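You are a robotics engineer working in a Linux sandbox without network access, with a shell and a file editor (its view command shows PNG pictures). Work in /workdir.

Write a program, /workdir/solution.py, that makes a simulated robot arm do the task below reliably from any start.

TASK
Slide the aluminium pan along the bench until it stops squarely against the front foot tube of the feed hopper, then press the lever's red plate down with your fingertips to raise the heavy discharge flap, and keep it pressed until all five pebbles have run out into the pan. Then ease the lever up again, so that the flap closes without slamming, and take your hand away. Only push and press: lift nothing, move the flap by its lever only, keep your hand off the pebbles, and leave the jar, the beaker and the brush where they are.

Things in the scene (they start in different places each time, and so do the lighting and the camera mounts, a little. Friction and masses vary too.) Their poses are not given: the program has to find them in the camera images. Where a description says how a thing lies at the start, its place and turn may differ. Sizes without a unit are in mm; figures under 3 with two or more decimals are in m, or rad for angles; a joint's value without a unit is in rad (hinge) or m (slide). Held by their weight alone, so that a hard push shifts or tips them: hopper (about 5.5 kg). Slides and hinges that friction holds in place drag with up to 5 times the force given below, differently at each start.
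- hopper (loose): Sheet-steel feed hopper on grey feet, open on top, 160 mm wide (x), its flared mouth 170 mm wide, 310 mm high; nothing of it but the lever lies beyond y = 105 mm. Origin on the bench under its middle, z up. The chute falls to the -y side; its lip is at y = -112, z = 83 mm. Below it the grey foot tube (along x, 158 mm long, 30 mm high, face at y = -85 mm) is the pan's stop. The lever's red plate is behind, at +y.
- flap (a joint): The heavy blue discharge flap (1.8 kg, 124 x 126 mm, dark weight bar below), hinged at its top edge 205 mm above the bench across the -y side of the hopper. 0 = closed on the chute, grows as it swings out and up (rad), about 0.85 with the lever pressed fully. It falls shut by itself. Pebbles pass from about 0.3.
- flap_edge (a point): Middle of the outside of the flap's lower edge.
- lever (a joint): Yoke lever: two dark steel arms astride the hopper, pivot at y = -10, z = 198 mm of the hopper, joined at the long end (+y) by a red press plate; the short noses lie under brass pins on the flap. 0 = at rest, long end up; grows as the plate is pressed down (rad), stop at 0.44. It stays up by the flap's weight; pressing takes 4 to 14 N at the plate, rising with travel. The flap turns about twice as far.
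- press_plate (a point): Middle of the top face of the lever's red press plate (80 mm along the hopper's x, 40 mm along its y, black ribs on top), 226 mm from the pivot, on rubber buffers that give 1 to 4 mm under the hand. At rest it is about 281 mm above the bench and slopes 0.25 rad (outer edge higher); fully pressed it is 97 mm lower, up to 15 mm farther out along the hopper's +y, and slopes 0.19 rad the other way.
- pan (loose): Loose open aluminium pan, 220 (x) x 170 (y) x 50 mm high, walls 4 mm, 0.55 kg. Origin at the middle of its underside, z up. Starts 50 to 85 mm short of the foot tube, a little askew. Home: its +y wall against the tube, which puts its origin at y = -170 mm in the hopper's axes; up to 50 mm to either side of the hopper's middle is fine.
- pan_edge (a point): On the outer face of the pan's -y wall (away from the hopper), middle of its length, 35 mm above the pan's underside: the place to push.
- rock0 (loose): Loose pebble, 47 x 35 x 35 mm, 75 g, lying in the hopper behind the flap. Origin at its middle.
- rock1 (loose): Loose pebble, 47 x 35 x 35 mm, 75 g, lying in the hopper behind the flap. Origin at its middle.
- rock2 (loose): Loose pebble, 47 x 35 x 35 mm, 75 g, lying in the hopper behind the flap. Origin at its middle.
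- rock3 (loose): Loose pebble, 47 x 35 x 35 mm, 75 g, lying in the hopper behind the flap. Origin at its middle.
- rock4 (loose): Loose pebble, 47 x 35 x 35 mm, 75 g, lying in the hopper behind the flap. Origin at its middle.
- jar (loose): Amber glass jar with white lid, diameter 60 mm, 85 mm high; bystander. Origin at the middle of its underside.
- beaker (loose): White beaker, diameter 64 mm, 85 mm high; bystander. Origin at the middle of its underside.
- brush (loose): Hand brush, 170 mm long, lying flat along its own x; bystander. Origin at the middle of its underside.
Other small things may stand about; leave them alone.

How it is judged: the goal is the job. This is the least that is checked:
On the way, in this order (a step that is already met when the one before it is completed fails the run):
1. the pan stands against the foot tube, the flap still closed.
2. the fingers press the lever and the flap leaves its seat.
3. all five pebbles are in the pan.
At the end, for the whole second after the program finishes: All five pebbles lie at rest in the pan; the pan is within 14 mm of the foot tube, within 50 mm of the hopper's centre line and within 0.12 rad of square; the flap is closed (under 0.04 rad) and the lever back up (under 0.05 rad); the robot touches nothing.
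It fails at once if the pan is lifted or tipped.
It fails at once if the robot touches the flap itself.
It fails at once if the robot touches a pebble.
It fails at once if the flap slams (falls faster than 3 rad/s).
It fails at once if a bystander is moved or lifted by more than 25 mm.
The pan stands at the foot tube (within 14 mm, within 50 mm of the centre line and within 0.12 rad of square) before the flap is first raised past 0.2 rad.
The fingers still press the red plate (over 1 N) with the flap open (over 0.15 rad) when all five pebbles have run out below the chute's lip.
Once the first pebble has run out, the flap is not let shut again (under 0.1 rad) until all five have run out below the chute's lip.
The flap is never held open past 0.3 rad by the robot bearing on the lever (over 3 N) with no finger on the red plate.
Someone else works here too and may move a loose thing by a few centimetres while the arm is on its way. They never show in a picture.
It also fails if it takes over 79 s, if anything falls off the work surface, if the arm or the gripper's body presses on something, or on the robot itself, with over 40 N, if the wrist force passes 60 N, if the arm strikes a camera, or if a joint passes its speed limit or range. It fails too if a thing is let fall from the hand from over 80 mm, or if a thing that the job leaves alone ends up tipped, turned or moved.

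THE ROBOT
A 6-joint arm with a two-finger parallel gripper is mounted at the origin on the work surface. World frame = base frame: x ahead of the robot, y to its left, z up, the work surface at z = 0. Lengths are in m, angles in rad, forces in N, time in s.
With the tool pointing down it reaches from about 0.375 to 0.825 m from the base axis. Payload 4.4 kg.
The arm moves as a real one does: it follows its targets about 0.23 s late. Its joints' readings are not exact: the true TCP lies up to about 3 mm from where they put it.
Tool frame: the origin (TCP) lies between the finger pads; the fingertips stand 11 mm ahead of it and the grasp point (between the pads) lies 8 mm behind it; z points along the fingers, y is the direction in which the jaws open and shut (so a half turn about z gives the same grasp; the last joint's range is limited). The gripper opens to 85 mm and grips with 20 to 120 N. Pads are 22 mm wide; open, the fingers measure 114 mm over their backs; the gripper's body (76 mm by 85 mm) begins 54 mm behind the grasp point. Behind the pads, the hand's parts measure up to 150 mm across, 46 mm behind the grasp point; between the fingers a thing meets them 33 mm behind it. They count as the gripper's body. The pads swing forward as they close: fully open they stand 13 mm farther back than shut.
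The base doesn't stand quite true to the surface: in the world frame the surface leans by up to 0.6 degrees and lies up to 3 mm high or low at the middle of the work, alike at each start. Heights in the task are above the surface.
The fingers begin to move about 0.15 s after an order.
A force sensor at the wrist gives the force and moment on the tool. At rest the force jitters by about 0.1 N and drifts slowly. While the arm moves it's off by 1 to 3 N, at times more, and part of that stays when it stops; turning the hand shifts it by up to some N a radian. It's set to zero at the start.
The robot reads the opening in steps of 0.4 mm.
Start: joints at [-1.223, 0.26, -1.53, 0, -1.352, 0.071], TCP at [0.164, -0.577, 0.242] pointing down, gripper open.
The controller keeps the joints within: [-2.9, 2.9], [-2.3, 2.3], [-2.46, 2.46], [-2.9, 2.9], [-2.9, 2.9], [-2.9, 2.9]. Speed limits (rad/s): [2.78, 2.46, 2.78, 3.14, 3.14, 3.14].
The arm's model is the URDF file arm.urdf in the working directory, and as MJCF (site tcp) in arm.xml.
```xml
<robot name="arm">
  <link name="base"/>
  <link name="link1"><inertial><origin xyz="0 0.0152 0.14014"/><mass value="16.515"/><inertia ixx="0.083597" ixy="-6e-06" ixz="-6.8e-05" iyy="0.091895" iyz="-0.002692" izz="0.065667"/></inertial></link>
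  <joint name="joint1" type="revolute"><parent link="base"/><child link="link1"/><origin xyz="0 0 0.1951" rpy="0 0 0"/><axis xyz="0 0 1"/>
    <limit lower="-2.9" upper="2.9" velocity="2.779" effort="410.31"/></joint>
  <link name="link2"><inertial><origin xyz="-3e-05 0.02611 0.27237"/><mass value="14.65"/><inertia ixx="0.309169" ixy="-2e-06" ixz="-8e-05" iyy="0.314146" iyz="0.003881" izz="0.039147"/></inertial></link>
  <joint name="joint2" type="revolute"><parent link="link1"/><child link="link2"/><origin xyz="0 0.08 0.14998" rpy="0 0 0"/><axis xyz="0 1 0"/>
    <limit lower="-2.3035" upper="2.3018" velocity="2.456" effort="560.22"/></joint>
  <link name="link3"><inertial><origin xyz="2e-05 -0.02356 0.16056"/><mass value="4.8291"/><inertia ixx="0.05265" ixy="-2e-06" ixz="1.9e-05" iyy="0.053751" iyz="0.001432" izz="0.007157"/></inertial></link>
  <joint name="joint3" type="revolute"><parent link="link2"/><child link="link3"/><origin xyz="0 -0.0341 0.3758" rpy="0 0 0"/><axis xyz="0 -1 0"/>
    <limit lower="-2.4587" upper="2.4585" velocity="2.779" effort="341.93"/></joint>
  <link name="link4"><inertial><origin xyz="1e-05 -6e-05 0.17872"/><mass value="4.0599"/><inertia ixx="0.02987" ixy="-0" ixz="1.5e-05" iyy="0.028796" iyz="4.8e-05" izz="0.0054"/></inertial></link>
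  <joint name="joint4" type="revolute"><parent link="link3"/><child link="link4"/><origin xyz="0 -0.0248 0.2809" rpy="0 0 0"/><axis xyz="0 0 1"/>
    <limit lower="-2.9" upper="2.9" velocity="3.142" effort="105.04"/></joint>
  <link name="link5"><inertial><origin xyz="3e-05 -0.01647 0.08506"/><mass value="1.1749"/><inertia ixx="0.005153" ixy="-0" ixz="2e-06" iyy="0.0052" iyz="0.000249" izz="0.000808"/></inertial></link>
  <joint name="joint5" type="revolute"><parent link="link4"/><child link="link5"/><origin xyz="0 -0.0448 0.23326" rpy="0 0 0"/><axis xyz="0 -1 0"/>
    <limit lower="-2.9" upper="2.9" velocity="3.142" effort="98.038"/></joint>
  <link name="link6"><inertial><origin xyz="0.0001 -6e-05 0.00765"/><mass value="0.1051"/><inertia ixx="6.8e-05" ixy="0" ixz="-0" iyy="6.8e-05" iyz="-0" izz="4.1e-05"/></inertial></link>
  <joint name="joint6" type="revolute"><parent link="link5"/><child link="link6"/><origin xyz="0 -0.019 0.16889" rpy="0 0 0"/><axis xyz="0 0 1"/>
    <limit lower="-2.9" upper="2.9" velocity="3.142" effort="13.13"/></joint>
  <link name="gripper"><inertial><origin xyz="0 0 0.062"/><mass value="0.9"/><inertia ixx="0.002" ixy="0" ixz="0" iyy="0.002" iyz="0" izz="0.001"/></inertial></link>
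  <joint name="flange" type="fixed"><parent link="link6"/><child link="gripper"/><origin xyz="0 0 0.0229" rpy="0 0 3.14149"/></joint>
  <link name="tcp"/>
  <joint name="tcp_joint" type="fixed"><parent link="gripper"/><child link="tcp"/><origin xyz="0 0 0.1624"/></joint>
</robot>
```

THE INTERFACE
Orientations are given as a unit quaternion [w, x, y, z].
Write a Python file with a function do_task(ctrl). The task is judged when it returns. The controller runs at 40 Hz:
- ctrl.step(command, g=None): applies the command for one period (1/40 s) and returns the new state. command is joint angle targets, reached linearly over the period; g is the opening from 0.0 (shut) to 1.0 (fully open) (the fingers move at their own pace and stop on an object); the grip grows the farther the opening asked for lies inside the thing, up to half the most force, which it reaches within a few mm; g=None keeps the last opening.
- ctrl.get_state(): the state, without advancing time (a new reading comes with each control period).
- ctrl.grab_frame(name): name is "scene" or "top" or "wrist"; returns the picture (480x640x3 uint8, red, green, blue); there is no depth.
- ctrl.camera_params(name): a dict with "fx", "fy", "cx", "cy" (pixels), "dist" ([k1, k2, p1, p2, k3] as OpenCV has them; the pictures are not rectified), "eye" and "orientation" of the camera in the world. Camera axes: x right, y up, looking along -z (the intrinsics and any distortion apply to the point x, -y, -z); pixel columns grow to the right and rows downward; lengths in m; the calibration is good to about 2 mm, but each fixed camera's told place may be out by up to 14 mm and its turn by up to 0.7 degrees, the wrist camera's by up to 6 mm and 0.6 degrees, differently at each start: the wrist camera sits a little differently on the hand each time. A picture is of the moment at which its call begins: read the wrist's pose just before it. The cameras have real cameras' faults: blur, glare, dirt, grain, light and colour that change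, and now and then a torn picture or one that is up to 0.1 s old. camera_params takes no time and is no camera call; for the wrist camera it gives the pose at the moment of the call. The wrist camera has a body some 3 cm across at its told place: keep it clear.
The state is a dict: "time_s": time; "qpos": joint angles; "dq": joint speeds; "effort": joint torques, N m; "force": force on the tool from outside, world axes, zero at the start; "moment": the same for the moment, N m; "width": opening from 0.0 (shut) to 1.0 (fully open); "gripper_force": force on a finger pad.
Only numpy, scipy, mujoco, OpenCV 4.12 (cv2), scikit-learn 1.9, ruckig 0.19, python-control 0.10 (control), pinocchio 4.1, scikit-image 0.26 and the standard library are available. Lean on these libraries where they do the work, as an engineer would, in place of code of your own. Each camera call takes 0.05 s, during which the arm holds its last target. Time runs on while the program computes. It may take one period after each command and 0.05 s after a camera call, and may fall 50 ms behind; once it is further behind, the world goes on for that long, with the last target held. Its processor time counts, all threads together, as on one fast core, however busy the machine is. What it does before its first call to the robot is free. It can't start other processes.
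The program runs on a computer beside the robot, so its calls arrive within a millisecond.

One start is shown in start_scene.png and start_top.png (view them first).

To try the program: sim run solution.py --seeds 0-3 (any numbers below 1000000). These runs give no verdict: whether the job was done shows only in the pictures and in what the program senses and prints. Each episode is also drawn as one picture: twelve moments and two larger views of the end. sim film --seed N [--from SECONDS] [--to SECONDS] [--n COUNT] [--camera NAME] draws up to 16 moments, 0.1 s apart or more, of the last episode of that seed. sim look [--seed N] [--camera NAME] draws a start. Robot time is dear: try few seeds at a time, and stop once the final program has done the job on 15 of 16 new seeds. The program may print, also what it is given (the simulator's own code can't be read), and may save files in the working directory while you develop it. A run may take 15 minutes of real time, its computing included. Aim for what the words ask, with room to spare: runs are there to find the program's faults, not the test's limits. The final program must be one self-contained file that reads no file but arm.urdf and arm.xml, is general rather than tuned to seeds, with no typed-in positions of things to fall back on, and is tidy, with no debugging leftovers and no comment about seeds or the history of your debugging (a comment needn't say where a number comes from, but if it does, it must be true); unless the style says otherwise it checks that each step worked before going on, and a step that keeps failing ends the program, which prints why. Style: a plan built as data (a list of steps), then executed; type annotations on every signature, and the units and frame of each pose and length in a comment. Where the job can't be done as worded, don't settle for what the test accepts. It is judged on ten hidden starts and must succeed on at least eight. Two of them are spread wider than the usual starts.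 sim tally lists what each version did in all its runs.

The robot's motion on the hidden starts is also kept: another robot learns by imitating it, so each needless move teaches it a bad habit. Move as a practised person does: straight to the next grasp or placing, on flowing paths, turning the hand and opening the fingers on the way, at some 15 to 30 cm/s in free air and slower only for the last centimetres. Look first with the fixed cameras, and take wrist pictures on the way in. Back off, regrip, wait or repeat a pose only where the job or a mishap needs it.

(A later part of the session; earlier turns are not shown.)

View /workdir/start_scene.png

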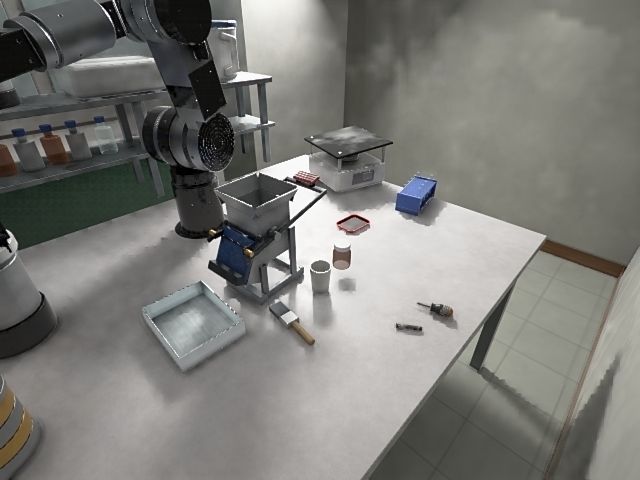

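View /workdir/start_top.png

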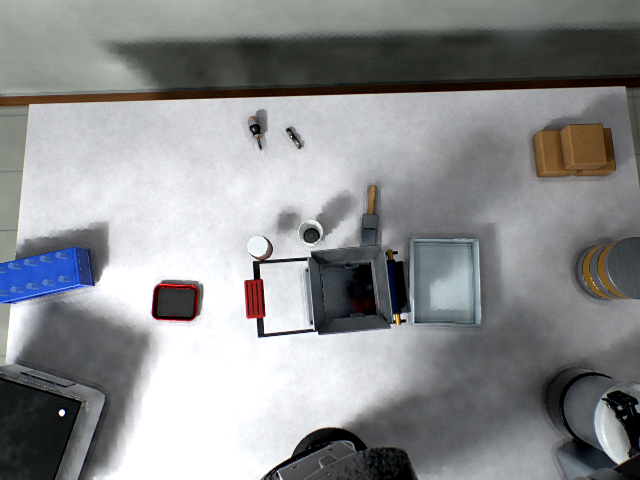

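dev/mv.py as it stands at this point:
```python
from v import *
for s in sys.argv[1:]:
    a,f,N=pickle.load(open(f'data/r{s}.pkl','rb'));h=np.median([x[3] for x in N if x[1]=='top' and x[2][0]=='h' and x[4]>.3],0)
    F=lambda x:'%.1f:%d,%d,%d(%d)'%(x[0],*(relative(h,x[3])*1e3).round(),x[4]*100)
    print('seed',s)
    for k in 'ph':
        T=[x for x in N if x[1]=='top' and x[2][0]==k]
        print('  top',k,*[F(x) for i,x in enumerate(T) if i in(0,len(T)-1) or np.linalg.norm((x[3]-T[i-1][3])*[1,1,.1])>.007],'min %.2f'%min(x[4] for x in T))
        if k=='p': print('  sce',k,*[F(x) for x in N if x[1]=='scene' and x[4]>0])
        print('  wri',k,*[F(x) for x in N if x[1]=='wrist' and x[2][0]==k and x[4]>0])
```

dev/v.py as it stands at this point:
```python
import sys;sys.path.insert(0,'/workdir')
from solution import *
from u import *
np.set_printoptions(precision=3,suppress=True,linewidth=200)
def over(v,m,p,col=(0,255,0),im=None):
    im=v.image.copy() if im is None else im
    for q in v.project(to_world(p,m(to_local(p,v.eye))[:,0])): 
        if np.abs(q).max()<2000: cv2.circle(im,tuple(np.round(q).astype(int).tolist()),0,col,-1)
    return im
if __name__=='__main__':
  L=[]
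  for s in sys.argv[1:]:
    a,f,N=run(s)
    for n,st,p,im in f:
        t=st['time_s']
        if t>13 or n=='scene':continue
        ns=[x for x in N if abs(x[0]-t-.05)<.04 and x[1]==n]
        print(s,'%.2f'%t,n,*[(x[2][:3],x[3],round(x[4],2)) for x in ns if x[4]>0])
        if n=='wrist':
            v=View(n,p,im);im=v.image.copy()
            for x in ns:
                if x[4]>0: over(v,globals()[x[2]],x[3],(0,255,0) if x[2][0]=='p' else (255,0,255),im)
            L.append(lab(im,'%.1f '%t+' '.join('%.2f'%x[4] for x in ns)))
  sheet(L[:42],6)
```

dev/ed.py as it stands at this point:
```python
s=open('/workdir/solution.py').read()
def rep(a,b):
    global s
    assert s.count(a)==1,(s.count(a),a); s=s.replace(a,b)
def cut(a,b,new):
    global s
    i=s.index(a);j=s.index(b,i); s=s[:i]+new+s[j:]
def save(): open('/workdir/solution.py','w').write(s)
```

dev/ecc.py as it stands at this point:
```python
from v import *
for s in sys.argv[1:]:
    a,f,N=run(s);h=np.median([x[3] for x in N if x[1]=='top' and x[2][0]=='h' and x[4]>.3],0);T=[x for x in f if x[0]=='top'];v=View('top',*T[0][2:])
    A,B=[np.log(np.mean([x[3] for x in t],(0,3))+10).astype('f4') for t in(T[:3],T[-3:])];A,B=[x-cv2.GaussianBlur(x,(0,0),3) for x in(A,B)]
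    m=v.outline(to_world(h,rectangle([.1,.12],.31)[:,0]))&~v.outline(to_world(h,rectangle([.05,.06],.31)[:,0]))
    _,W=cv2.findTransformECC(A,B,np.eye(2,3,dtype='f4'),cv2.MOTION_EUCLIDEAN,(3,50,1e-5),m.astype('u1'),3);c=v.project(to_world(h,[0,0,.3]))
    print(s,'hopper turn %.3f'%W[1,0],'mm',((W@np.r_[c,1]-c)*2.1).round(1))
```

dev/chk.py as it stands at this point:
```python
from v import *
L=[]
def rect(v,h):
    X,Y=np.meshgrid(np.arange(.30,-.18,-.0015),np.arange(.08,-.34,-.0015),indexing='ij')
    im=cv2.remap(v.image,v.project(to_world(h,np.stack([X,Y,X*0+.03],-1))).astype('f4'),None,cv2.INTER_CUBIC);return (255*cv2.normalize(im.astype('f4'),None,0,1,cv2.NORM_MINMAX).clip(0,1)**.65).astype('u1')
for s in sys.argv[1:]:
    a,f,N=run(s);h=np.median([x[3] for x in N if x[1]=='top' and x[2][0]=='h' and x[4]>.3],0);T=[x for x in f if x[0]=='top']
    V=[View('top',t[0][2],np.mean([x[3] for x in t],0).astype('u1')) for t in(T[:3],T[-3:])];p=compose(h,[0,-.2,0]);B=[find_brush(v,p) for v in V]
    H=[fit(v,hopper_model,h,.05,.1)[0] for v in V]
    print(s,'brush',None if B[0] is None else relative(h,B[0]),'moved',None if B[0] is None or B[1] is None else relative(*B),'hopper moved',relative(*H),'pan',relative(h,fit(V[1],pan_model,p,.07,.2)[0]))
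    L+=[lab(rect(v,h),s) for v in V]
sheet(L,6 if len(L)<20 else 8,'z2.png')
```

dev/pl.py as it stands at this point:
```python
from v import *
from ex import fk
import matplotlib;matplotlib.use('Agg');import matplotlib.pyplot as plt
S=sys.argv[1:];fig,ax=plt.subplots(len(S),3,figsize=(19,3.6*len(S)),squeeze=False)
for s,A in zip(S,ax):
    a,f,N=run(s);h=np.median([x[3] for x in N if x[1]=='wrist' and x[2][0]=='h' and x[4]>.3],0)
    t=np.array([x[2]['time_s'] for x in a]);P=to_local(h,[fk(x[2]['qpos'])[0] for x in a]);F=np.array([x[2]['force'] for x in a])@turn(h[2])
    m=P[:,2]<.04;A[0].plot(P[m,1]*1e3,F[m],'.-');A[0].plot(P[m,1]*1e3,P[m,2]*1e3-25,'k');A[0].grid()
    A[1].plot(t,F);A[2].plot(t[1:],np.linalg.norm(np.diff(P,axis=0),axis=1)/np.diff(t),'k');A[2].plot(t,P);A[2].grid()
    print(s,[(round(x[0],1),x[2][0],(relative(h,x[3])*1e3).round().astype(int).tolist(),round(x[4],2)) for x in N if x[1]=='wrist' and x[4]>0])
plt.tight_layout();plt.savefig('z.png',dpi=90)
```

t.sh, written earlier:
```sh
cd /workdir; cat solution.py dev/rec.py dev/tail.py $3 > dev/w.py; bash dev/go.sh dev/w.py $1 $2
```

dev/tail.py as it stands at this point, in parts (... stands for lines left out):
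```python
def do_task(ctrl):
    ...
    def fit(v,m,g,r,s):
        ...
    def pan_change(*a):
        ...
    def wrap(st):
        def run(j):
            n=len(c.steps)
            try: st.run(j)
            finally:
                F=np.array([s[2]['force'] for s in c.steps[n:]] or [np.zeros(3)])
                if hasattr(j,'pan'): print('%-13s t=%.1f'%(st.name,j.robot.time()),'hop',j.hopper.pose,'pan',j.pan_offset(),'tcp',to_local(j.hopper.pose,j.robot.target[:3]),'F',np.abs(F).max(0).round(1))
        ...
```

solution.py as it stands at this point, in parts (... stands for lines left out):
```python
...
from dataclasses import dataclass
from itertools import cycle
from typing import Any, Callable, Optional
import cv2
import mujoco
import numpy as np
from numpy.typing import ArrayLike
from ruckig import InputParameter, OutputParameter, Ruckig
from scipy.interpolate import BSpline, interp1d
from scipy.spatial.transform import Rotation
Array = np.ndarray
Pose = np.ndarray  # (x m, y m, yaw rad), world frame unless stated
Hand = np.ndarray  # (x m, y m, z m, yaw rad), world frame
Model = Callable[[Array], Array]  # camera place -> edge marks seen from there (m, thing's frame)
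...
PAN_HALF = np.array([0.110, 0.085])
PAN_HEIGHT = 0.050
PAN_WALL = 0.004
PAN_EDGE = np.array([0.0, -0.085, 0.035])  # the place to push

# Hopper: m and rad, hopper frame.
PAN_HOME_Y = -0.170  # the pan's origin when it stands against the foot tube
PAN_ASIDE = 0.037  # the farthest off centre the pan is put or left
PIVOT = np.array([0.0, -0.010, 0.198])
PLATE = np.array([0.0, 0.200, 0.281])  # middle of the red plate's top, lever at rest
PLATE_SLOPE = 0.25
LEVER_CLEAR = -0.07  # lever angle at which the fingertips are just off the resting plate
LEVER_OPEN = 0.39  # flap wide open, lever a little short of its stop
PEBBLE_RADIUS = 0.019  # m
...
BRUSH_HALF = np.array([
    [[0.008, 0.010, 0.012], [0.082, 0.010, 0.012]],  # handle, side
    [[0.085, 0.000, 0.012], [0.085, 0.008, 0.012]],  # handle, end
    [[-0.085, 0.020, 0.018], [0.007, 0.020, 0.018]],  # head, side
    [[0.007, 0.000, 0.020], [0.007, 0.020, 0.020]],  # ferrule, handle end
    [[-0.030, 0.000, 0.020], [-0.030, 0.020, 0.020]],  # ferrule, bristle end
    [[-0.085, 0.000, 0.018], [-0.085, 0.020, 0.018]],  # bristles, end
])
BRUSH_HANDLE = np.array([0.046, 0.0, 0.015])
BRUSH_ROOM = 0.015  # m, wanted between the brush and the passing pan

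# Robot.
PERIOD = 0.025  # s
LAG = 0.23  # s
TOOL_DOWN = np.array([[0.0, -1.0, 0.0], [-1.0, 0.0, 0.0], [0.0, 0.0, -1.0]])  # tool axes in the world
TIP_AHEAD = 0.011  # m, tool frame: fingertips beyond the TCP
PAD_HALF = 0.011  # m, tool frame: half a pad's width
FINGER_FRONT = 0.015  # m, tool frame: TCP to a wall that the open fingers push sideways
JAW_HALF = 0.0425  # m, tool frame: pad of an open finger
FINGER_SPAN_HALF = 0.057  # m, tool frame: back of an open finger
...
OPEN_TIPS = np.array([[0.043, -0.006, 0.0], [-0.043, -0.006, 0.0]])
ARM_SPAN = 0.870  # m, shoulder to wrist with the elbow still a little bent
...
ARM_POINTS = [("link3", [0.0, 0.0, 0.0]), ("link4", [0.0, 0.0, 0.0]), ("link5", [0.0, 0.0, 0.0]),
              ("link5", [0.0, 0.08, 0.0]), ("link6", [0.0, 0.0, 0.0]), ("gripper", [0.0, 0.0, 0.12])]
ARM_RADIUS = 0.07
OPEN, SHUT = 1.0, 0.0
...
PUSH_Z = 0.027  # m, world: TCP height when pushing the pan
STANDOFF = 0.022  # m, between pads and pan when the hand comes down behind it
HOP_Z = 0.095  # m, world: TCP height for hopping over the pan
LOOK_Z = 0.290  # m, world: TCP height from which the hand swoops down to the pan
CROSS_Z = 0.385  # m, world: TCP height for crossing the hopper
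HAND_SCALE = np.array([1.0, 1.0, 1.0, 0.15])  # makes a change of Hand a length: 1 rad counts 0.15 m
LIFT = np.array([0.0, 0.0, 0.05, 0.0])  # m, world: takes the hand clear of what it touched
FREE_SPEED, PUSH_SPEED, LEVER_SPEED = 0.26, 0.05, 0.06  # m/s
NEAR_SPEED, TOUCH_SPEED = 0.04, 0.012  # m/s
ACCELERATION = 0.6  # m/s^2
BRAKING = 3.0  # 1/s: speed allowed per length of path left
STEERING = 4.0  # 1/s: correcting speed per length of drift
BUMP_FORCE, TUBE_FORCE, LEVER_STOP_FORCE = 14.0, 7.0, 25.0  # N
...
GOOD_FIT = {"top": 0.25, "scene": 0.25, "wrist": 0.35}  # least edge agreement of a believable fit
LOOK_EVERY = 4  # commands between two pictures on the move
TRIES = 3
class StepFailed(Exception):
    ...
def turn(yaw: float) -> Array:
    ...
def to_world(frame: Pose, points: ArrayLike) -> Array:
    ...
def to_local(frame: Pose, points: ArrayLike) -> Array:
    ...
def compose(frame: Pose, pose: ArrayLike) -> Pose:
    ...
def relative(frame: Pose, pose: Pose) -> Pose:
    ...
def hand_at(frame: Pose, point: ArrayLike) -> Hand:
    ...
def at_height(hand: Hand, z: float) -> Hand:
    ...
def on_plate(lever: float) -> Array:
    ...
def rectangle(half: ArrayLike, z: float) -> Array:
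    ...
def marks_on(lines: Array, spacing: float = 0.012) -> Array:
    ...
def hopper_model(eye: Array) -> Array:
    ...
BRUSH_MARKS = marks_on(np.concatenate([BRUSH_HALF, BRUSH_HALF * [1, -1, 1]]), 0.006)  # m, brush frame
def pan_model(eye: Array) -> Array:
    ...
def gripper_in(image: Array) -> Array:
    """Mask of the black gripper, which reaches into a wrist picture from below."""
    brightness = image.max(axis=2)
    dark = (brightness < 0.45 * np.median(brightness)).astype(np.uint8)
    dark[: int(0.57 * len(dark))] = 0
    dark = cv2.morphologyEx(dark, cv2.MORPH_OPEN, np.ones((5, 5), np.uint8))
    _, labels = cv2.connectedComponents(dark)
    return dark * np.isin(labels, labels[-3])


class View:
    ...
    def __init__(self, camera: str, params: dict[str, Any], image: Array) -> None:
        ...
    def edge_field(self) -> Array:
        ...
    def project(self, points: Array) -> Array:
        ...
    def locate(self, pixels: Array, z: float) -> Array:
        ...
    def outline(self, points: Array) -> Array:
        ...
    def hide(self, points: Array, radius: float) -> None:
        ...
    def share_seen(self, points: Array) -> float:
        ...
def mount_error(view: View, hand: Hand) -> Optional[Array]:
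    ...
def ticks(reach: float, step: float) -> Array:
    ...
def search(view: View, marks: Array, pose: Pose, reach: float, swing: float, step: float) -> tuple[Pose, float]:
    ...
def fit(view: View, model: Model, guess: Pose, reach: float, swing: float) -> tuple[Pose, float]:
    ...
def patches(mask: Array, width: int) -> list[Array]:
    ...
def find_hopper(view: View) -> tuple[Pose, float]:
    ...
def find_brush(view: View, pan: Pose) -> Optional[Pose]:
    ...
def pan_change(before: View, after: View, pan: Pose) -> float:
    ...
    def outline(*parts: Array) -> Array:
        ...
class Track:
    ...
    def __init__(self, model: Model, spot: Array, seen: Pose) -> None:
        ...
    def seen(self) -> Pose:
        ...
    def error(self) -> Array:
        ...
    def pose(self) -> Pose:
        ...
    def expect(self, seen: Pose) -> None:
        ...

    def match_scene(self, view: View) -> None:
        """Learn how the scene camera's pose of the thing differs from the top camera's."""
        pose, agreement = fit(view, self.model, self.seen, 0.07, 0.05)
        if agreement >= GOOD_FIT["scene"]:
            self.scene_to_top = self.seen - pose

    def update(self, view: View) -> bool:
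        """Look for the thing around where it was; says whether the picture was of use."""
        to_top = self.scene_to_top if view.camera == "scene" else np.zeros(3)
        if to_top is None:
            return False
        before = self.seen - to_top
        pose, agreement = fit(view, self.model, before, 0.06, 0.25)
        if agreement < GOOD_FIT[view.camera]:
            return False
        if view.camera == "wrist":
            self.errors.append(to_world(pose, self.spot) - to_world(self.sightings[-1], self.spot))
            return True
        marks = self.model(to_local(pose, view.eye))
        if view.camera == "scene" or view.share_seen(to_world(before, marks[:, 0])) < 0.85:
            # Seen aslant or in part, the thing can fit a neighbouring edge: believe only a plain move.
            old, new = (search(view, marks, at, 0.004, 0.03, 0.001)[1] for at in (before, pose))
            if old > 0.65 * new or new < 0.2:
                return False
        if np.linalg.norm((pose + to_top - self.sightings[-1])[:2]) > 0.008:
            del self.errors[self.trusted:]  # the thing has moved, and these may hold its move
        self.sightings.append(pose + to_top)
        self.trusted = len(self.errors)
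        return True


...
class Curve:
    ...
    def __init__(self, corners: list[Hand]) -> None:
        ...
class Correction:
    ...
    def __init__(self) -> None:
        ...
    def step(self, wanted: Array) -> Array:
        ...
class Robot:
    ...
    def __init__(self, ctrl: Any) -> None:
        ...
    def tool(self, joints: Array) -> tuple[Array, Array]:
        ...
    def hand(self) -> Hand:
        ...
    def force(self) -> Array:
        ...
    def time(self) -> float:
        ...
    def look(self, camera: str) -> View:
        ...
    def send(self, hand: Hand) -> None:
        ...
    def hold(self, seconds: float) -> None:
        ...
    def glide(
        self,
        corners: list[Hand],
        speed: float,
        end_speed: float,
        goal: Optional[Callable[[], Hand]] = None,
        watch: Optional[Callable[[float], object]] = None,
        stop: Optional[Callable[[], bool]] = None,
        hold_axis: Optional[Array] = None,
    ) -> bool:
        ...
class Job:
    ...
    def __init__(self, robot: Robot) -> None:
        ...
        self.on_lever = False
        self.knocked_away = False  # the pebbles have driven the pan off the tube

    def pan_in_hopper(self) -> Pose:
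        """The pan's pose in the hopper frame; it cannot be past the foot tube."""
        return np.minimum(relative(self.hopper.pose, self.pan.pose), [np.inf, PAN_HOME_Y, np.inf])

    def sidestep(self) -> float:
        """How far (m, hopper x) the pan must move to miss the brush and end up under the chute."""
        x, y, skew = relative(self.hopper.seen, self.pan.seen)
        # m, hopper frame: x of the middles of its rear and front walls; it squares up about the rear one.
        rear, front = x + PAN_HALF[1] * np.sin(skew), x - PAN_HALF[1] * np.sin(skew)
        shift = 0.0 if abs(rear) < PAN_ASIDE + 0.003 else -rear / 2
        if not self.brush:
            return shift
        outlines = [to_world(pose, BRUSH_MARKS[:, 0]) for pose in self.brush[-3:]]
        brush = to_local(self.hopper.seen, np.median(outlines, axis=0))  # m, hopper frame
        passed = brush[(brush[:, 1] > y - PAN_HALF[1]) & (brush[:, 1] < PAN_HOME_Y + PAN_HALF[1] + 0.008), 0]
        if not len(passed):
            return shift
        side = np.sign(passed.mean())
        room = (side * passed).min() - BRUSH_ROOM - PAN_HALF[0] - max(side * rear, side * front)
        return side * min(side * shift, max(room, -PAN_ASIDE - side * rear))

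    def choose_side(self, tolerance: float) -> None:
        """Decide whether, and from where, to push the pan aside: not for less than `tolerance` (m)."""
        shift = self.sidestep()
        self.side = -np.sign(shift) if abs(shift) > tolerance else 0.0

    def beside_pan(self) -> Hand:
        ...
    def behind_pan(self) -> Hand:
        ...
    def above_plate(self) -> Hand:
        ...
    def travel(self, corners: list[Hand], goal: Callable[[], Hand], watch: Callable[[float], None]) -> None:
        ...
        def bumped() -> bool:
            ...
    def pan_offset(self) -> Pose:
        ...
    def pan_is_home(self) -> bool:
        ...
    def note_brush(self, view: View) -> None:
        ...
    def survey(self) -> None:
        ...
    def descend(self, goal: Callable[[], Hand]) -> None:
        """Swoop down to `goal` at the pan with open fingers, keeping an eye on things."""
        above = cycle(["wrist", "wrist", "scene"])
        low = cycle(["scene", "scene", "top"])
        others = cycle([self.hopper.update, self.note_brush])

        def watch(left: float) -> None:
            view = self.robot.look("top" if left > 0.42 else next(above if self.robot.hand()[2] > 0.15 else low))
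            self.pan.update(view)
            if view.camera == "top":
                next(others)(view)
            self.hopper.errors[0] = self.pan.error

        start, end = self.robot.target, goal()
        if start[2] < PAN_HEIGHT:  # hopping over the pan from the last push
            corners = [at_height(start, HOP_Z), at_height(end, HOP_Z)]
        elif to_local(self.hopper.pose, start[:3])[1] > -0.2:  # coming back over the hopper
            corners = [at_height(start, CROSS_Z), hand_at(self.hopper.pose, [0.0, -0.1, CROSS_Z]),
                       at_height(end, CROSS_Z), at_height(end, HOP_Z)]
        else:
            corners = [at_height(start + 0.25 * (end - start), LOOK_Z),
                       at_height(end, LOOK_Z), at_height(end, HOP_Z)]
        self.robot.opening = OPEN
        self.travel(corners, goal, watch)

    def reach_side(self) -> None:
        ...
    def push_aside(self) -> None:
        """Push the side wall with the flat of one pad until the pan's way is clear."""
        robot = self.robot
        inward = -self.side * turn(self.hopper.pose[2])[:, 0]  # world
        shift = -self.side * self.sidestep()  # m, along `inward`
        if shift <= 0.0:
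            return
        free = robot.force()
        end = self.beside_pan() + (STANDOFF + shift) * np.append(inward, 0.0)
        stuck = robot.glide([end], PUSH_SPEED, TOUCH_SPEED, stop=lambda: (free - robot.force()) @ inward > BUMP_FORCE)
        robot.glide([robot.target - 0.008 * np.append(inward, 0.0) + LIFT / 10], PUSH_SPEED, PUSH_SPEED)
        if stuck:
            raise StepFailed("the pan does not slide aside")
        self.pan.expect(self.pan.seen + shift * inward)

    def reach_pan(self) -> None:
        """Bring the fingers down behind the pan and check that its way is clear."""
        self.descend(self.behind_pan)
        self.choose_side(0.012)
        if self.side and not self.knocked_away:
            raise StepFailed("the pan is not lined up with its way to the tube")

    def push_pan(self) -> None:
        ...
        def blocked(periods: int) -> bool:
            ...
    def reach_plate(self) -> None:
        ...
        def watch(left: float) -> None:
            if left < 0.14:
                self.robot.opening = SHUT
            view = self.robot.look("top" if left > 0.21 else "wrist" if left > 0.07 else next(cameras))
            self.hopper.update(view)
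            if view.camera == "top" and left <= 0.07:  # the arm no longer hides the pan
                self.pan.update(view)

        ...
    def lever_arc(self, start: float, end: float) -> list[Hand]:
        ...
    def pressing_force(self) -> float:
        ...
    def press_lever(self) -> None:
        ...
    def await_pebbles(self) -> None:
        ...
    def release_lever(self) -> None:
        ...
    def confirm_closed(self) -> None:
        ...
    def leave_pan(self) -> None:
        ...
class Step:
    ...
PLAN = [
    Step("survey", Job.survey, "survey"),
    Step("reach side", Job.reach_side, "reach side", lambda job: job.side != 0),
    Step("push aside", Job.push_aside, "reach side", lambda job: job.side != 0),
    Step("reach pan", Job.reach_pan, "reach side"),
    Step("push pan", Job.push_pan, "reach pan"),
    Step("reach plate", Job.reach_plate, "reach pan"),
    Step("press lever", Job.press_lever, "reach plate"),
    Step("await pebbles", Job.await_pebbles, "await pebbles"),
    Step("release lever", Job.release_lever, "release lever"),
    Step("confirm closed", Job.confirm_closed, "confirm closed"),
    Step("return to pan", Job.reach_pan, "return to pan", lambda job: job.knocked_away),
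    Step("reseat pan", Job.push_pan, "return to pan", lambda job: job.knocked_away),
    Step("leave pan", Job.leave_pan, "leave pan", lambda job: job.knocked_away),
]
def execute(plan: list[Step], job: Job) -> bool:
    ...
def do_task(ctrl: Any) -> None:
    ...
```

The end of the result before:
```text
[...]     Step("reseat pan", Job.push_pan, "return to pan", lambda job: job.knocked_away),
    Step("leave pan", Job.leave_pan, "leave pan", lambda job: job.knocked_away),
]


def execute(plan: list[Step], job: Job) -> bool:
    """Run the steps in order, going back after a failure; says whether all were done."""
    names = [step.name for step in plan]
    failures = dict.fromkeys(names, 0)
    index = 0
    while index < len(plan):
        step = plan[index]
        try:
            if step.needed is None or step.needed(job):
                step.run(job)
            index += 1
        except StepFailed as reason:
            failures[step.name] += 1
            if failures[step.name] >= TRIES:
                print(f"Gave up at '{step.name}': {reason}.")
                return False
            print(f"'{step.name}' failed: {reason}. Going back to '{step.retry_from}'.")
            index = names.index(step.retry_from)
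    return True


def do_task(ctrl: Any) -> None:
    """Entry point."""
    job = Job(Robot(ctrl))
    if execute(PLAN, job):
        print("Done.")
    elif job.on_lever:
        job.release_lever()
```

```bash
cd /workdir/dev; python3 mv.py 1 | cut -c1-400; cat > e11.py <<'E'
from v import *
import solution
class C:
    def get_state(s):return s.f[1]
    def camera_params(s,n):return s.f[2]
    def grab_frame(s,n):return s.f[3]
L=[]
for s in sys.argv[1:]:
    a,f,N=run(s);c=C();c.f=f[0];R=Robot(c);p0=[x[3] for x in N if x[2][0]=='p'][0];print('seed',s)
    for x in f:
        if x[0]=='wrist' and x[1]['time_s']<4.6:
            c.f=x;v=R.look('wrist');hd=R.hand();q,g=fit(v,pan_model,p0,.06,.25);vel=(R.tool(x[1]['qpos']+x[1]['dq']*.001)[0]-hd[:3])*1e3@turn(p0[2])
            print(' %.2f'%x[1]['time_s'],'z%.2f'%hd[2],vel.round(2),(relative(p0,q)*1e3).round(),'%.2f'%g,len(R.mount_errors),(R.mount_errors or [0])[-1]*1e3)
            if s==sys.argv[1]:L.append(over(v,pan_model,q))
sheet(L,4)
E
python3 e11.py 1 6 14 3
```

```text
seed 1
  top p 0.1:-9,-240,-19(39) 6.1:-34,-239,-32(0) 7.0:-18,-239,-27(47) 10.2:-34,-242,-37(0) 11.1:-28,-240,-10(48) 12.2:-18,-242,-47(0) 14.3:-33,-242,-47(0) 15.2:-27,-240,-8(47) min 0.00
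  sce p 0.1:0,-260,3(39) 2.9:0,-260,-6(41) 3.3:0,-260,-5(41) 3.8:0,-261,-6(43) 3.9:0,-267,-32(42) 4.0:0,-261,-6(43) 4.3:1,-261,3(40) 5.8:-10,-261,13(40) 6.0:-10,-261,12(40) 6.2:-8,-262,3(41) 6.4:-10,-261,7(40) 6.7:-9,-262,-15(42) 6.8:-8,-262,-19(44) 7.2:-8,-262,-7(43) 7.3:-8,-262,-19(42) 7.5:-9,-263,-2(43) 7.8:-9,-265,12(42) 7.9:-9,-262,3(41) 8.2:-8,-262,-2(40) 8.4:-9,-262,3(40) 9.9:-10,-261,3(38)
  wri p 2.5:6,-257,-23(42) 2.7:6,-256,-18(44) 3.0:6,-256,-17(46) 3.1:6,-256,-14(45) 3.5:0,-256,-23(45) 3.6:-6,-259,-18(46)
  top h 0.1:0,0,0(47) 15.2:0,0,0(48) min 0.48
  wri h
seed 1
 2.50 z0.29 [ 0.23  0.11 -0.  ] [ 16. -17.  -4.] 0.43 0 0.0
 2.65 z0.29 [ 0.22  0.11 -0.02] [ 16. -17.   4.] 0.44 0 0.0
 2.95 z0.28 [ 0.26  0.08 -0.03] [ 16. -16.   4.] 0.46 0 0.0
 3.10 z0.28 [ 0.29  0.06 -0.07] [ 15. -16.   4.] 0.46 0 0.0
 3.40 z0.24 [ 0.16  0.07 -0.19] [ 10. -16.  -4.] 0.45 0 0.0
 3.55 z0.21 [ 0.09  0.02 -0.19] [  3. -19.   4.] 0.46 1 [4.778 3.319 0.   ]
seed 6
 2.45 z0.29 [ 0.17  0.19 -0.01] [ 13.  11. -18.] 0.44 1 [-1.146  1.851  0.   ]
 2.60 z0.29 [ 0.17  0.19 -0.03] [ 2.  6. 13.] 0.44 2 [-1.14   1.854  0.   ]
 2.90 z0.27 [ 0.18  0.19 -0.07] [  4.  11. -27.] 0.41 3 [-1.151  1.838  0.   ]
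 3.05 z0.26 [ 0.15  0.17 -0.13] [-4.  4. -4.] 0.47 4 [-0.975  2.209  0.   ]
 3.35 z0.21 [ 0.05  0.04 -0.2 ] [-4.  3.  4.] 0.44 4 [-0.975  2.209  0.   ]
 3.50 z0.17 [-0.    0.   -0.25] [-5.  2. -4.] 0.40 5 [-0.781  2.227  0.   ]
seed 14
 2.53 z0.29 [ 0.24  0.1  -0.01] [  0.  -8. -13.] 0.47 0 0.0
 2.68 z0.29 [ 0.24  0.09 -0.02] [  0.  -8. -17.] 0.50 0 0.0
 2.98 z0.28 [ 0.23  0.07 -0.05] [ 15.  -4. -17.] 0.47 0 0.0
 3.13 z0.27 [ 0.23  0.08 -0.08] [-0. -8. -9.] 0.44 0 0.0
 3.43 z0.23 [ 0.13  0.06 -0.21] [-1. -6. -7.] 0.42 0 0.0
 3.58 z0.20 [ 0.06 -0.01 -0.21] [-7. -6. -9.] 0.42 0 0.0
seed 3
 1.76 z0.29 [0.17 0.19 0.01] [ 1. 15. -4.] 0.44 1 [0.502 0.379 0.   ]
 1.91 z0.29 [0.16 0.2  0.  ] [  5.  14. -18.] 0.45 2 [0.46  0.006 0.   ]
 2.21 z0.29 [ 0.16  0.23 -0.02] [  6.  23. -13.] 0.46 3 [ 3.058 -0.375  0.   ]
 2.36 z0.28 [ 0.17  0.21 -0.05] [-1. 13. -8.] 0.46 3 [ 3.058 -0.375  0.   ]
 2.66 z0.25 [ 0.13  0.15 -0.16] [-2. 10. -9.] 0.45 3 [ 3.058 -0.375  0.   ]
 2.81 z0.23 [ 0.11  0.07 -0.19] [-3. 12. -8.] 0.46 4 [0.836 0.366 0.   ]
 3.11 z0.16 [-0.01  0.   -0.25] [-4. 11. -8.] 0.38 5 [0.512 0.36  0.   ]
```

```bash
cd /workdir/dev; cat > e12.py <<'E'
from v import *
L=[]
for s in (1,14,12,3):
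    a,f,N=run(s)
    for x in [x for x in f if x[0]=='wrist'][:5:2]:
        v=View('wrist',*x[2:]);im=cv2.normalize(v.image,None,0,255,cv2.NORM_MINMAX);im[cv2.morphologyEx(v.gripper,cv2.MORPH_GRADIENT,np.ones((2,2),'u1'))>0]=(0,255,0);L.append(cv2.resize(im[100:],None,fx=2,fy=2))
sheet(L,3)
E
python3 e12.py
```

View /workdir/dev/z.png

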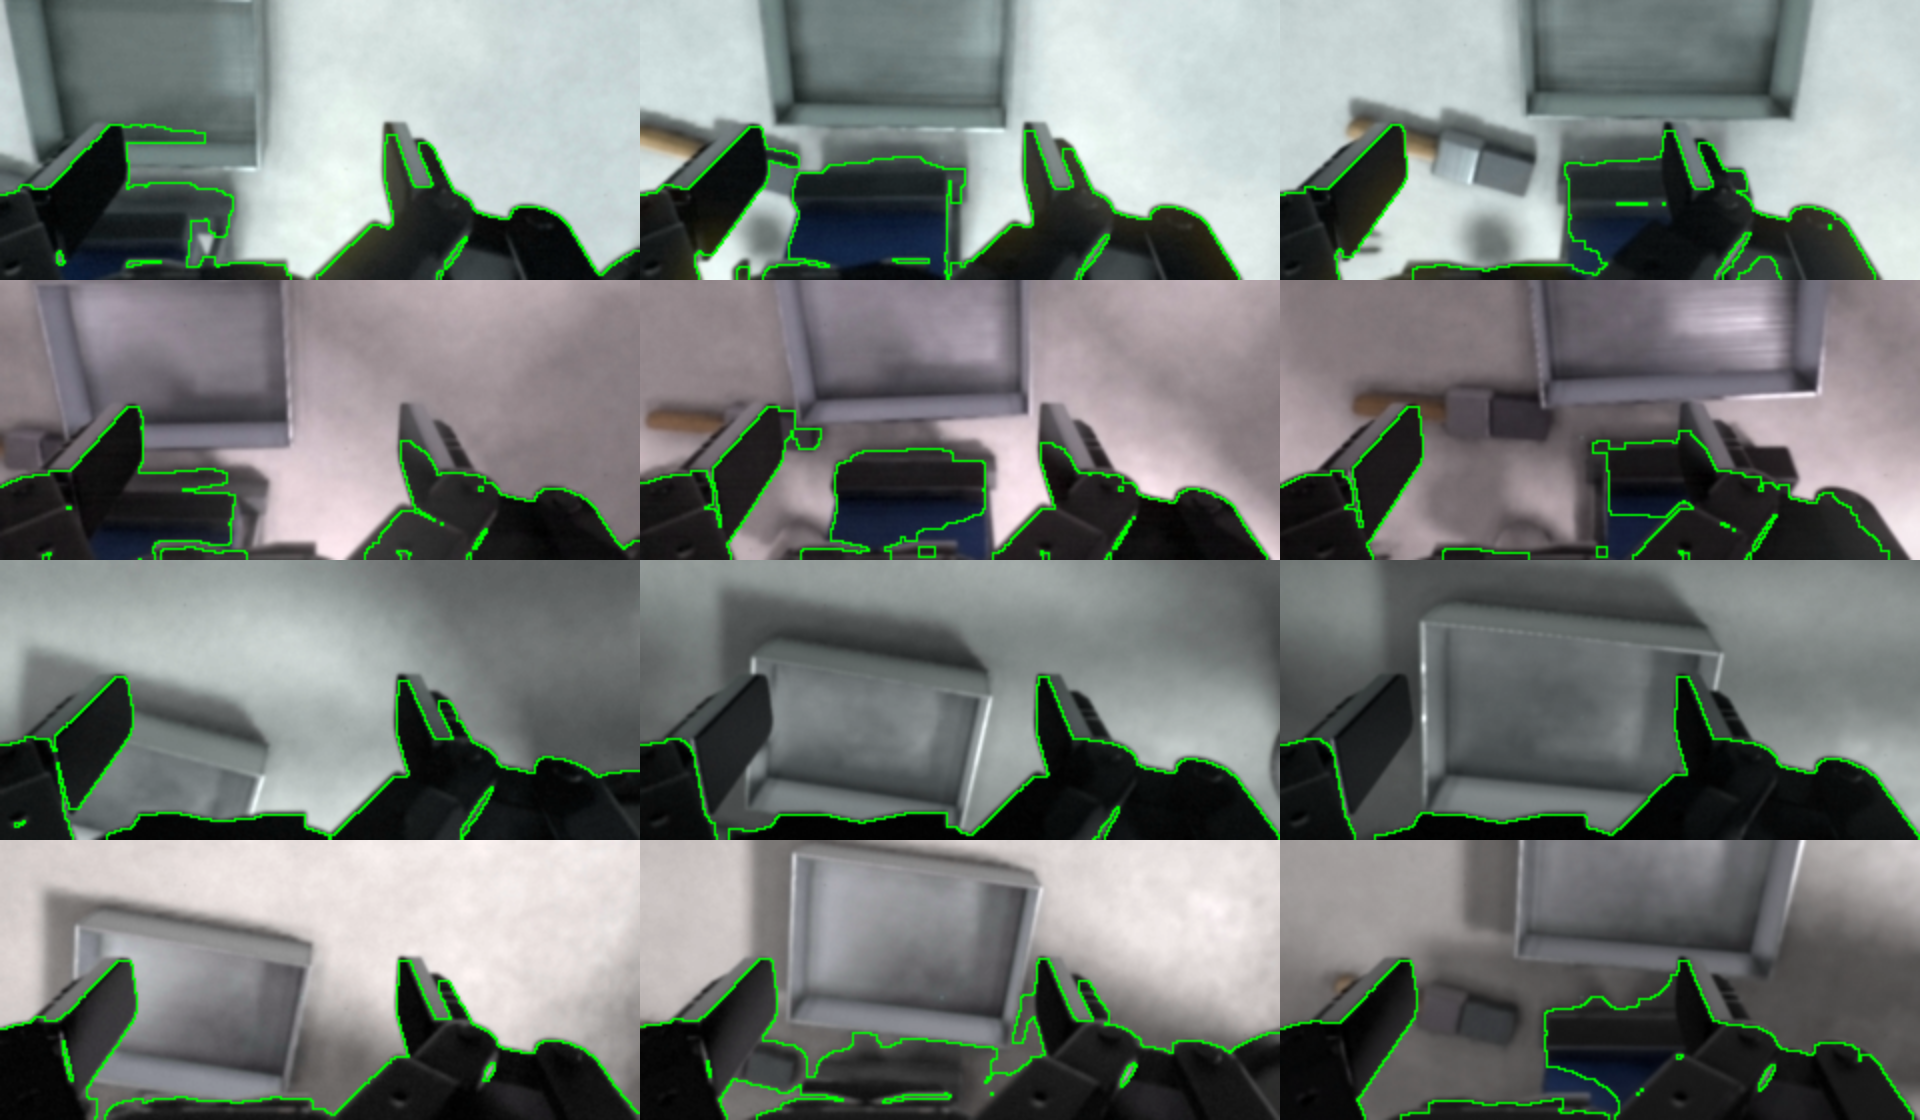

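```bash
cd /workdir/dev; python3 - <<'E'
from ed import *
rep('0.45 * np.median','0.55 * np.median')
rep('''    dark = cv2.morphologyEx(dark, cv2.MORPH_OPEN, np.ones((5, 5), np.uint8))
''','''    for operation in (cv2.MORPH_OPEN, cv2.MORPH_CLOSE):
        dark = cv2.morphologyEx(dark, operation, np.ones((5, 5), np.uint8))
''')
rep('PAN_ASIDE = 0.037  # the farthest off centre the pan is put or left','PAN_ASIDE = 0.033  # the farthest off centre the pan is put')
rep('BRUSH_ROOM = 0.015','BRUSH_ROOM = 0.014')
rep('''    def sidestep(self) -> float:
        """How far (m, hopper x) the pan must move to miss the brush and end up under the chute."""''','''    def sidestep(self, slack: float = 0.0) -> float:
        """How far (m, hopper x) the pan must move to miss the brush and end up under the chute.

        It counts as under the chute up to `slack` (m) beyond PAN_ASIDE.
        """''')
rep('PAN_ASIDE + 0.003','PAN_ASIDE + slack')
rep('        shift = self.sidestep()\n','        shift = self.sidestep(tolerance / 2)\n')
cut('        above = cycle(["wrist"','            if view.camera == "top":\n                next(others)','''        far = cycle(["wrist", "top"])  # over bare bench, the wrist camera is only trued
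        above = cycle(["wrist", "wrist", "scene"])
        low = cycle(["scene", "scene", "top"])
        others = cycle([self.hopper.update, self.note_brush])
        start, end = self.robot.target, goal()

        def watch(left: float) -> None:
            hand = self.robot.hand()
            if left > 0.42:
                view = self.robot.look(next(far) if np.linalg.norm((hand - start)[:3]) > 0.12 else "top")
            else:
                view = self.robot.look(next(above if hand[2] > 0.15 else low))
            if view.camera == "top" or left <= 0.42:
                self.pan.update(view)
''')
rep('''        start, end = self.robot.target, goal()
        if start[2]''','''        if start[2]''')
rep('''    def update(self''','''    def in_scene(self, view: View, near: Pose) -> Optional[Pose]:
        """The top camera's pose of the thing, if the scene camera shows it close to `near`."""
        if self.scene_to_top is None:
            return None
        pose, agreement = fit(view, self.model, near - self.scene_to_top, 0.025, 0.08)
        return pose + self.scene_to_top if agreement >= GOOD_FIT["scene"] else None

    def update(self''')
cut('        free = robot.force()\n        end = self.beside','    def reach_pan','''        free, push = robot.force(), np.append(inward, 0.0)
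        touch = self.beside_pan() + STANDOFF * push  # where the pad should meet the wall
        lags = [0.0]  # m: how far the pan is seen to be behind where the hand should have brought it

        def watch(left: float) -> None:
            due = max(0.0, (robot.hand() - touch) @ push)  # m
            seen = self.pan.in_scene(robot.look("scene"), self.pan.seen + due * inward)
            if seen is not None:
                lags.append(due - (seen - self.pan.seen) @ inward)

        def goal() -> Hand:
            return touch + (shift + np.clip(np.median(lags[-3:]), -0.015, 0.015)) * push

        def stuck() -> bool:
            return bool((free - robot.force()) @ inward > BUMP_FORCE)

        stopped = robot.glide([goal()], PUSH_SPEED, TOUCH_SPEED, goal, watch, stuck)
        extra = (robot.target - touch) @ push - shift  # m
        robot.glide([robot.target - 0.008 * push + LIFT / 10], PUSH_SPEED, PUSH_SPEED)
        if stopped:
            raise StepFailed("the pan does not slide aside")
        self.pan.errors = [error + extra * inward for error in self.pan.errors]
        self.pan.expect(self.pan.seen + shift * inward)

''')
rep('''            if view.camera == "top" and left <= 0.07:  # the arm no longer hides the pan''','''            if view.camera == "top" and left <= 0.07:  # the arm is no longer over the pan''')
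rep('''        self.pan.errors = [error''','''        self.pan.errors = [error''')
save()
s=open('tail.py').read().replace("'F',np.abs","'err',j.pan.error[:2],len(j.robot.mount_errors),'F',np.abs");open('tail.py','w').write(s)
E
bash t.sh 1,9,2,4 | grep -v -e drawn -e release -e press -e await; python3 ecc.py 1 9 2 4; python3 chk.py 1 9 2 4; python3 pl.py 1 9 2 4 > /dev/null
```

View /workdir/dev/z.png

```text
seed 1: ran (20.43 s, 0.18 s of it while the program computed)
  peaks (forces smoothed over 0.04 s; joint_speed as a share of its limit): {'wrist_N': 14.69, 'joint_speed': 0.25}
  printed:
    survey        t=0.2 hop [0.583 0.116 0.283] pan [-0.009 -0.07  -0.019] tcp [-0.596 -0.548  0.242] err [0. 0.] 0 F [0. 0. 0.]
    reach side    t=4.4 hop [0.604 0.102 0.283] pan [-0.009 -0.07  -0.025] tcp [ 0.081 -0.239  0.027] err [ 0.021 -0.013] 3 F [3.1 2.5 3.1]
    push aside    t=5.9 hop [0.604 0.102 0.283] pan [-0.031 -0.07  -0.025] tcp [ 0.039 -0.24   0.032] err [ 0.015 -0.015] 3 F [1.7 1.1 1.4]
    reach pan     t=7.2 hop [0.599 0.1   0.287] pan [-0.032 -0.069 -0.029] tcp [-0.035 -0.362  0.027] err [ 0.015 -0.015] 3 F [1.7 2.7 2.6]
    push pan      t=10.4 hop [0.599 0.1   0.287] pan [-0.035 -0.     0.   ] tcp [-0.035 -0.276  0.027] err [ 0.015 -0.015] 3 F [ 3.5 17.9  2.1]
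    reach plate   t=13.8 hop [0.595 0.102 0.283] pan [-0.025 -0.001  0.004] tcp [0.    0.195 0.31 ] err [ 0.015 -0.015] 3 F [ 3.  12.7  2.7]
    confirm closed t=19.0 hop [0.595 0.102 0.283] pan [-0.028 -0.004  0.   ] tcp [0.002 0.194 0.36 ] err [ 0.015 -0.015] 3 F [0.7 0.9 0.6]
    Done.
    change [5.91, 0.13, 5.26, 0.24]
seed 9: ran (20.08 s, 0.21 s of it while the program computed)
  peaks (forces smoothed over 0.04 s; joint_speed as a share of its limit): {'wrist_N': 15.24, 'joint_speed': 0.21}
  printed:
    survey        t=0.2 hop [0.479 0.053 0.163] pan [ 0.014 -0.058  0.11 ] tcp [-0.413 -0.571  0.242] err [0. 0.] 0 F [0. 0. 0.]
    reach side    t=3.9 hop [0.467 0.05  0.163] pan [ 0.015 -0.058  0.115] tcp [ 0.108 -0.228  0.027] err [-0.012 -0.003] 5 F [2.2 2.3 1.8]
    push aside    t=6.0 hop [0.467 0.05  0.163] pan [-0.034 -0.058  0.115] tcp [ 0.032 -0.227  0.032] err [-0.024 -0.005] 5 F [2.4 1.1 1.8]
    reach pan     t=7.3 hop [0.455 0.048 0.163] pan [-0.034 -0.058  0.115] tcp [-0.024 -0.356  0.027] err [-0.024 -0.005] 5 F [2.9 2.5 1.6]
    push pan      t=9.9 hop [0.455 0.048 0.163] pan [-0.024 -0.     0.   ] tcp [-0.024 -0.281  0.027] err [-0.024 -0.005] 5 F [ 2.3 11.6  2.6]
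    reach plate   t=13.4 hop [0.465 0.049 0.155] pan [-0.036 -0.004 -0.008] tcp [0.    0.194 0.31 ] err [-0.024 -0.005] 5 F [2.3 8.3 2.8]
    confirm closed t=18.6 hop [0.465 0.048 0.155] pan [-0.037 -0.006 -0.012] tcp [0.002 0.194 0.36 ] err [-0.024 -0.005] 5 F [0.6 1.3 0.5]
    Done.
    change [4.4, 0.0, 4.42, 0.0]
seed 2: ran (19.37 s, 0.2 s of it while the program computed)
  peaks (forces smoothed over 0.04 s; joint_speed as a share of its limit): {'wrist_N': 14.95, 'joint_speed': 0.24}
  printed:
    survey        t=0.2 hop [ 0.551 -0.01  -0.273] pan [ 0.011 -0.068 -0.097] tcp [-0.221 -0.65   0.242] err [0. 0.] 0 F [0. 0. 0.]
    reach side    t=3.6 hop [ 0.538 -0.002 -0.268] pan [ 0.009 -0.068 -0.101] tcp [ 0.101 -0.238  0.027] err [-0.015  0.008] 2 F [1.9 2.5 2.4]
    push aside    t=5.2 hop [ 0.538 -0.002 -0.268] pan [-0.024 -0.068 -0.101] tcp [ 0.053 -0.238  0.032] err [-0.015  0.008] 2 F [2.4 1.4 2.1]
    reach pan     t=6.6 hop [ 0.538 -0.002 -0.268] pan [-0.024 -0.068 -0.101] tcp [-0.033 -0.365  0.027] err [-0.015  0.008] 2 F [2.1 2.4 2.4]
    push pan      t=8.9 hop [ 0.538 -0.002 -0.268] pan [-0.033  0.     0.   ] tcp [-0.033 -0.287  0.027] err [-0.015  0.008] 2 F [ 7.2 17.2  2.4]
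    reach plate   t=12.5 hop [ 0.541 -0.012 -0.273] pan [-0.031 -0.01  -0.033] tcp [-0.     0.195  0.31 ] err [-0.015  0.008] 4 F [2.2 6.8 2.6]
    confirm closed t=17.9 hop [ 0.541 -0.012 -0.273] pan [-0.032 -0.011 -0.029] tcp [0.004 0.194 0.36 ] err [-0.015  0.008] 4 F [0.6 1.  0.9]
    Done.
    change [8.54, 0.63, 7.89, 0.0, 8.36, 0.0]
seed 4: ran (20.49 s, 0.34 s of it while the program computed)
  peaks (forces smoothed over 0.04 s; joint_speed as a share of its limit): {'wrist_N': 16.56, 'joint_speed': 0.26}
  printed:
    survey        t=0.3 hop [ 0.504 -0.029 -0.288] pan [ 0.009 -0.067 -0.068] tcp [-0.171 -0.622  0.242] err [0. 0.] 0 F [0. 0. 0.]
    reach side    t=3.5 hop [ 0.517 -0.035 -0.282] pan [ 0.007 -0.067 -0.068] tcp [ 0.097 -0.237  0.027] err [ 0.012 -0.006] 4 F [2.3 3.2 2.4]
    push aside    t=5.1 hop [ 0.517 -0.035 -0.282] pan [-0.027 -0.067 -0.068] tcp [ 0.049 -0.237  0.032] err [ 0.012 -0.006] 4 F [5.7 1.1 2.3]
    reach pan     t=6.5 hop [ 0.517 -0.035 -0.282] pan [-0.027 -0.067 -0.068] tcp [-0.033 -0.363  0.027] err [ 0.012 -0.006] 4 F [2.2 2.1 3. ]
    push pan      t=9.7 hop [ 0.517 -0.035 -0.282] pan [-0.033  0.     0.   ] tcp [-0.033 -0.274  0.027] err [ 0.012 -0.006] 4 F [ 3.7 13.1  1.7]
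    reach plate   t=13.4 hop [ 0.516 -0.027 -0.287] pan [-0.026 -0.006 -0.024] tcp [-0.     0.195  0.31 ] err [ 0.012 -0.006] 5 F [2.  7.9 2.1]
    confirm closed t=19.0 hop [ 0.516 -0.025 -0.287] pan [-0.028 -0.008 -0.02 ] tcp [0.005 0.192 0.36 ] err [ 0.012 -0.006] 5 F [0.4 0.5 0.5]
    Done.
    change [7.09, 2.27, 6.53, 0.96, 6.58, 0.0, 6.72, 0.0]
4 run

1 hopper turn -0.002 mm [-0.1  0.1]
9 hopper turn 0.005 mm [-0.1 -0.4]
2 hopper turn 0.004 mm [-0.2 -0.4]
4 hopper turn 0.002 mm [ 0.1 -0.1]
1 brush [ 0.18  -0.101 -0.288] moved [0. 0. 0.] hopper moved [-0.    -0.     0.004] pan [-0.027 -0.175  0.   ]
9 brush [ 0.185 -0.082 -0.27 ] moved [ 0.001 -0.001  0.017] hopper moved [ 0.001 -0.001 -0.004] pan [-0.038 -0.177 -0.019]
2 brush [ 0.191 -0.105 -0.182] moved [-0.    -0.     0.023] hopper moved [ 0.002 -0.    -0.005] pan [-0.029 -0.181 -0.028]
4 brush [ 0.184 -0.096 -0.282] moved [0.001 0.    0.004] hopper moved [ 0.001  0.002 -0.004] pan [-0.028 -0.177 -0.019]
```

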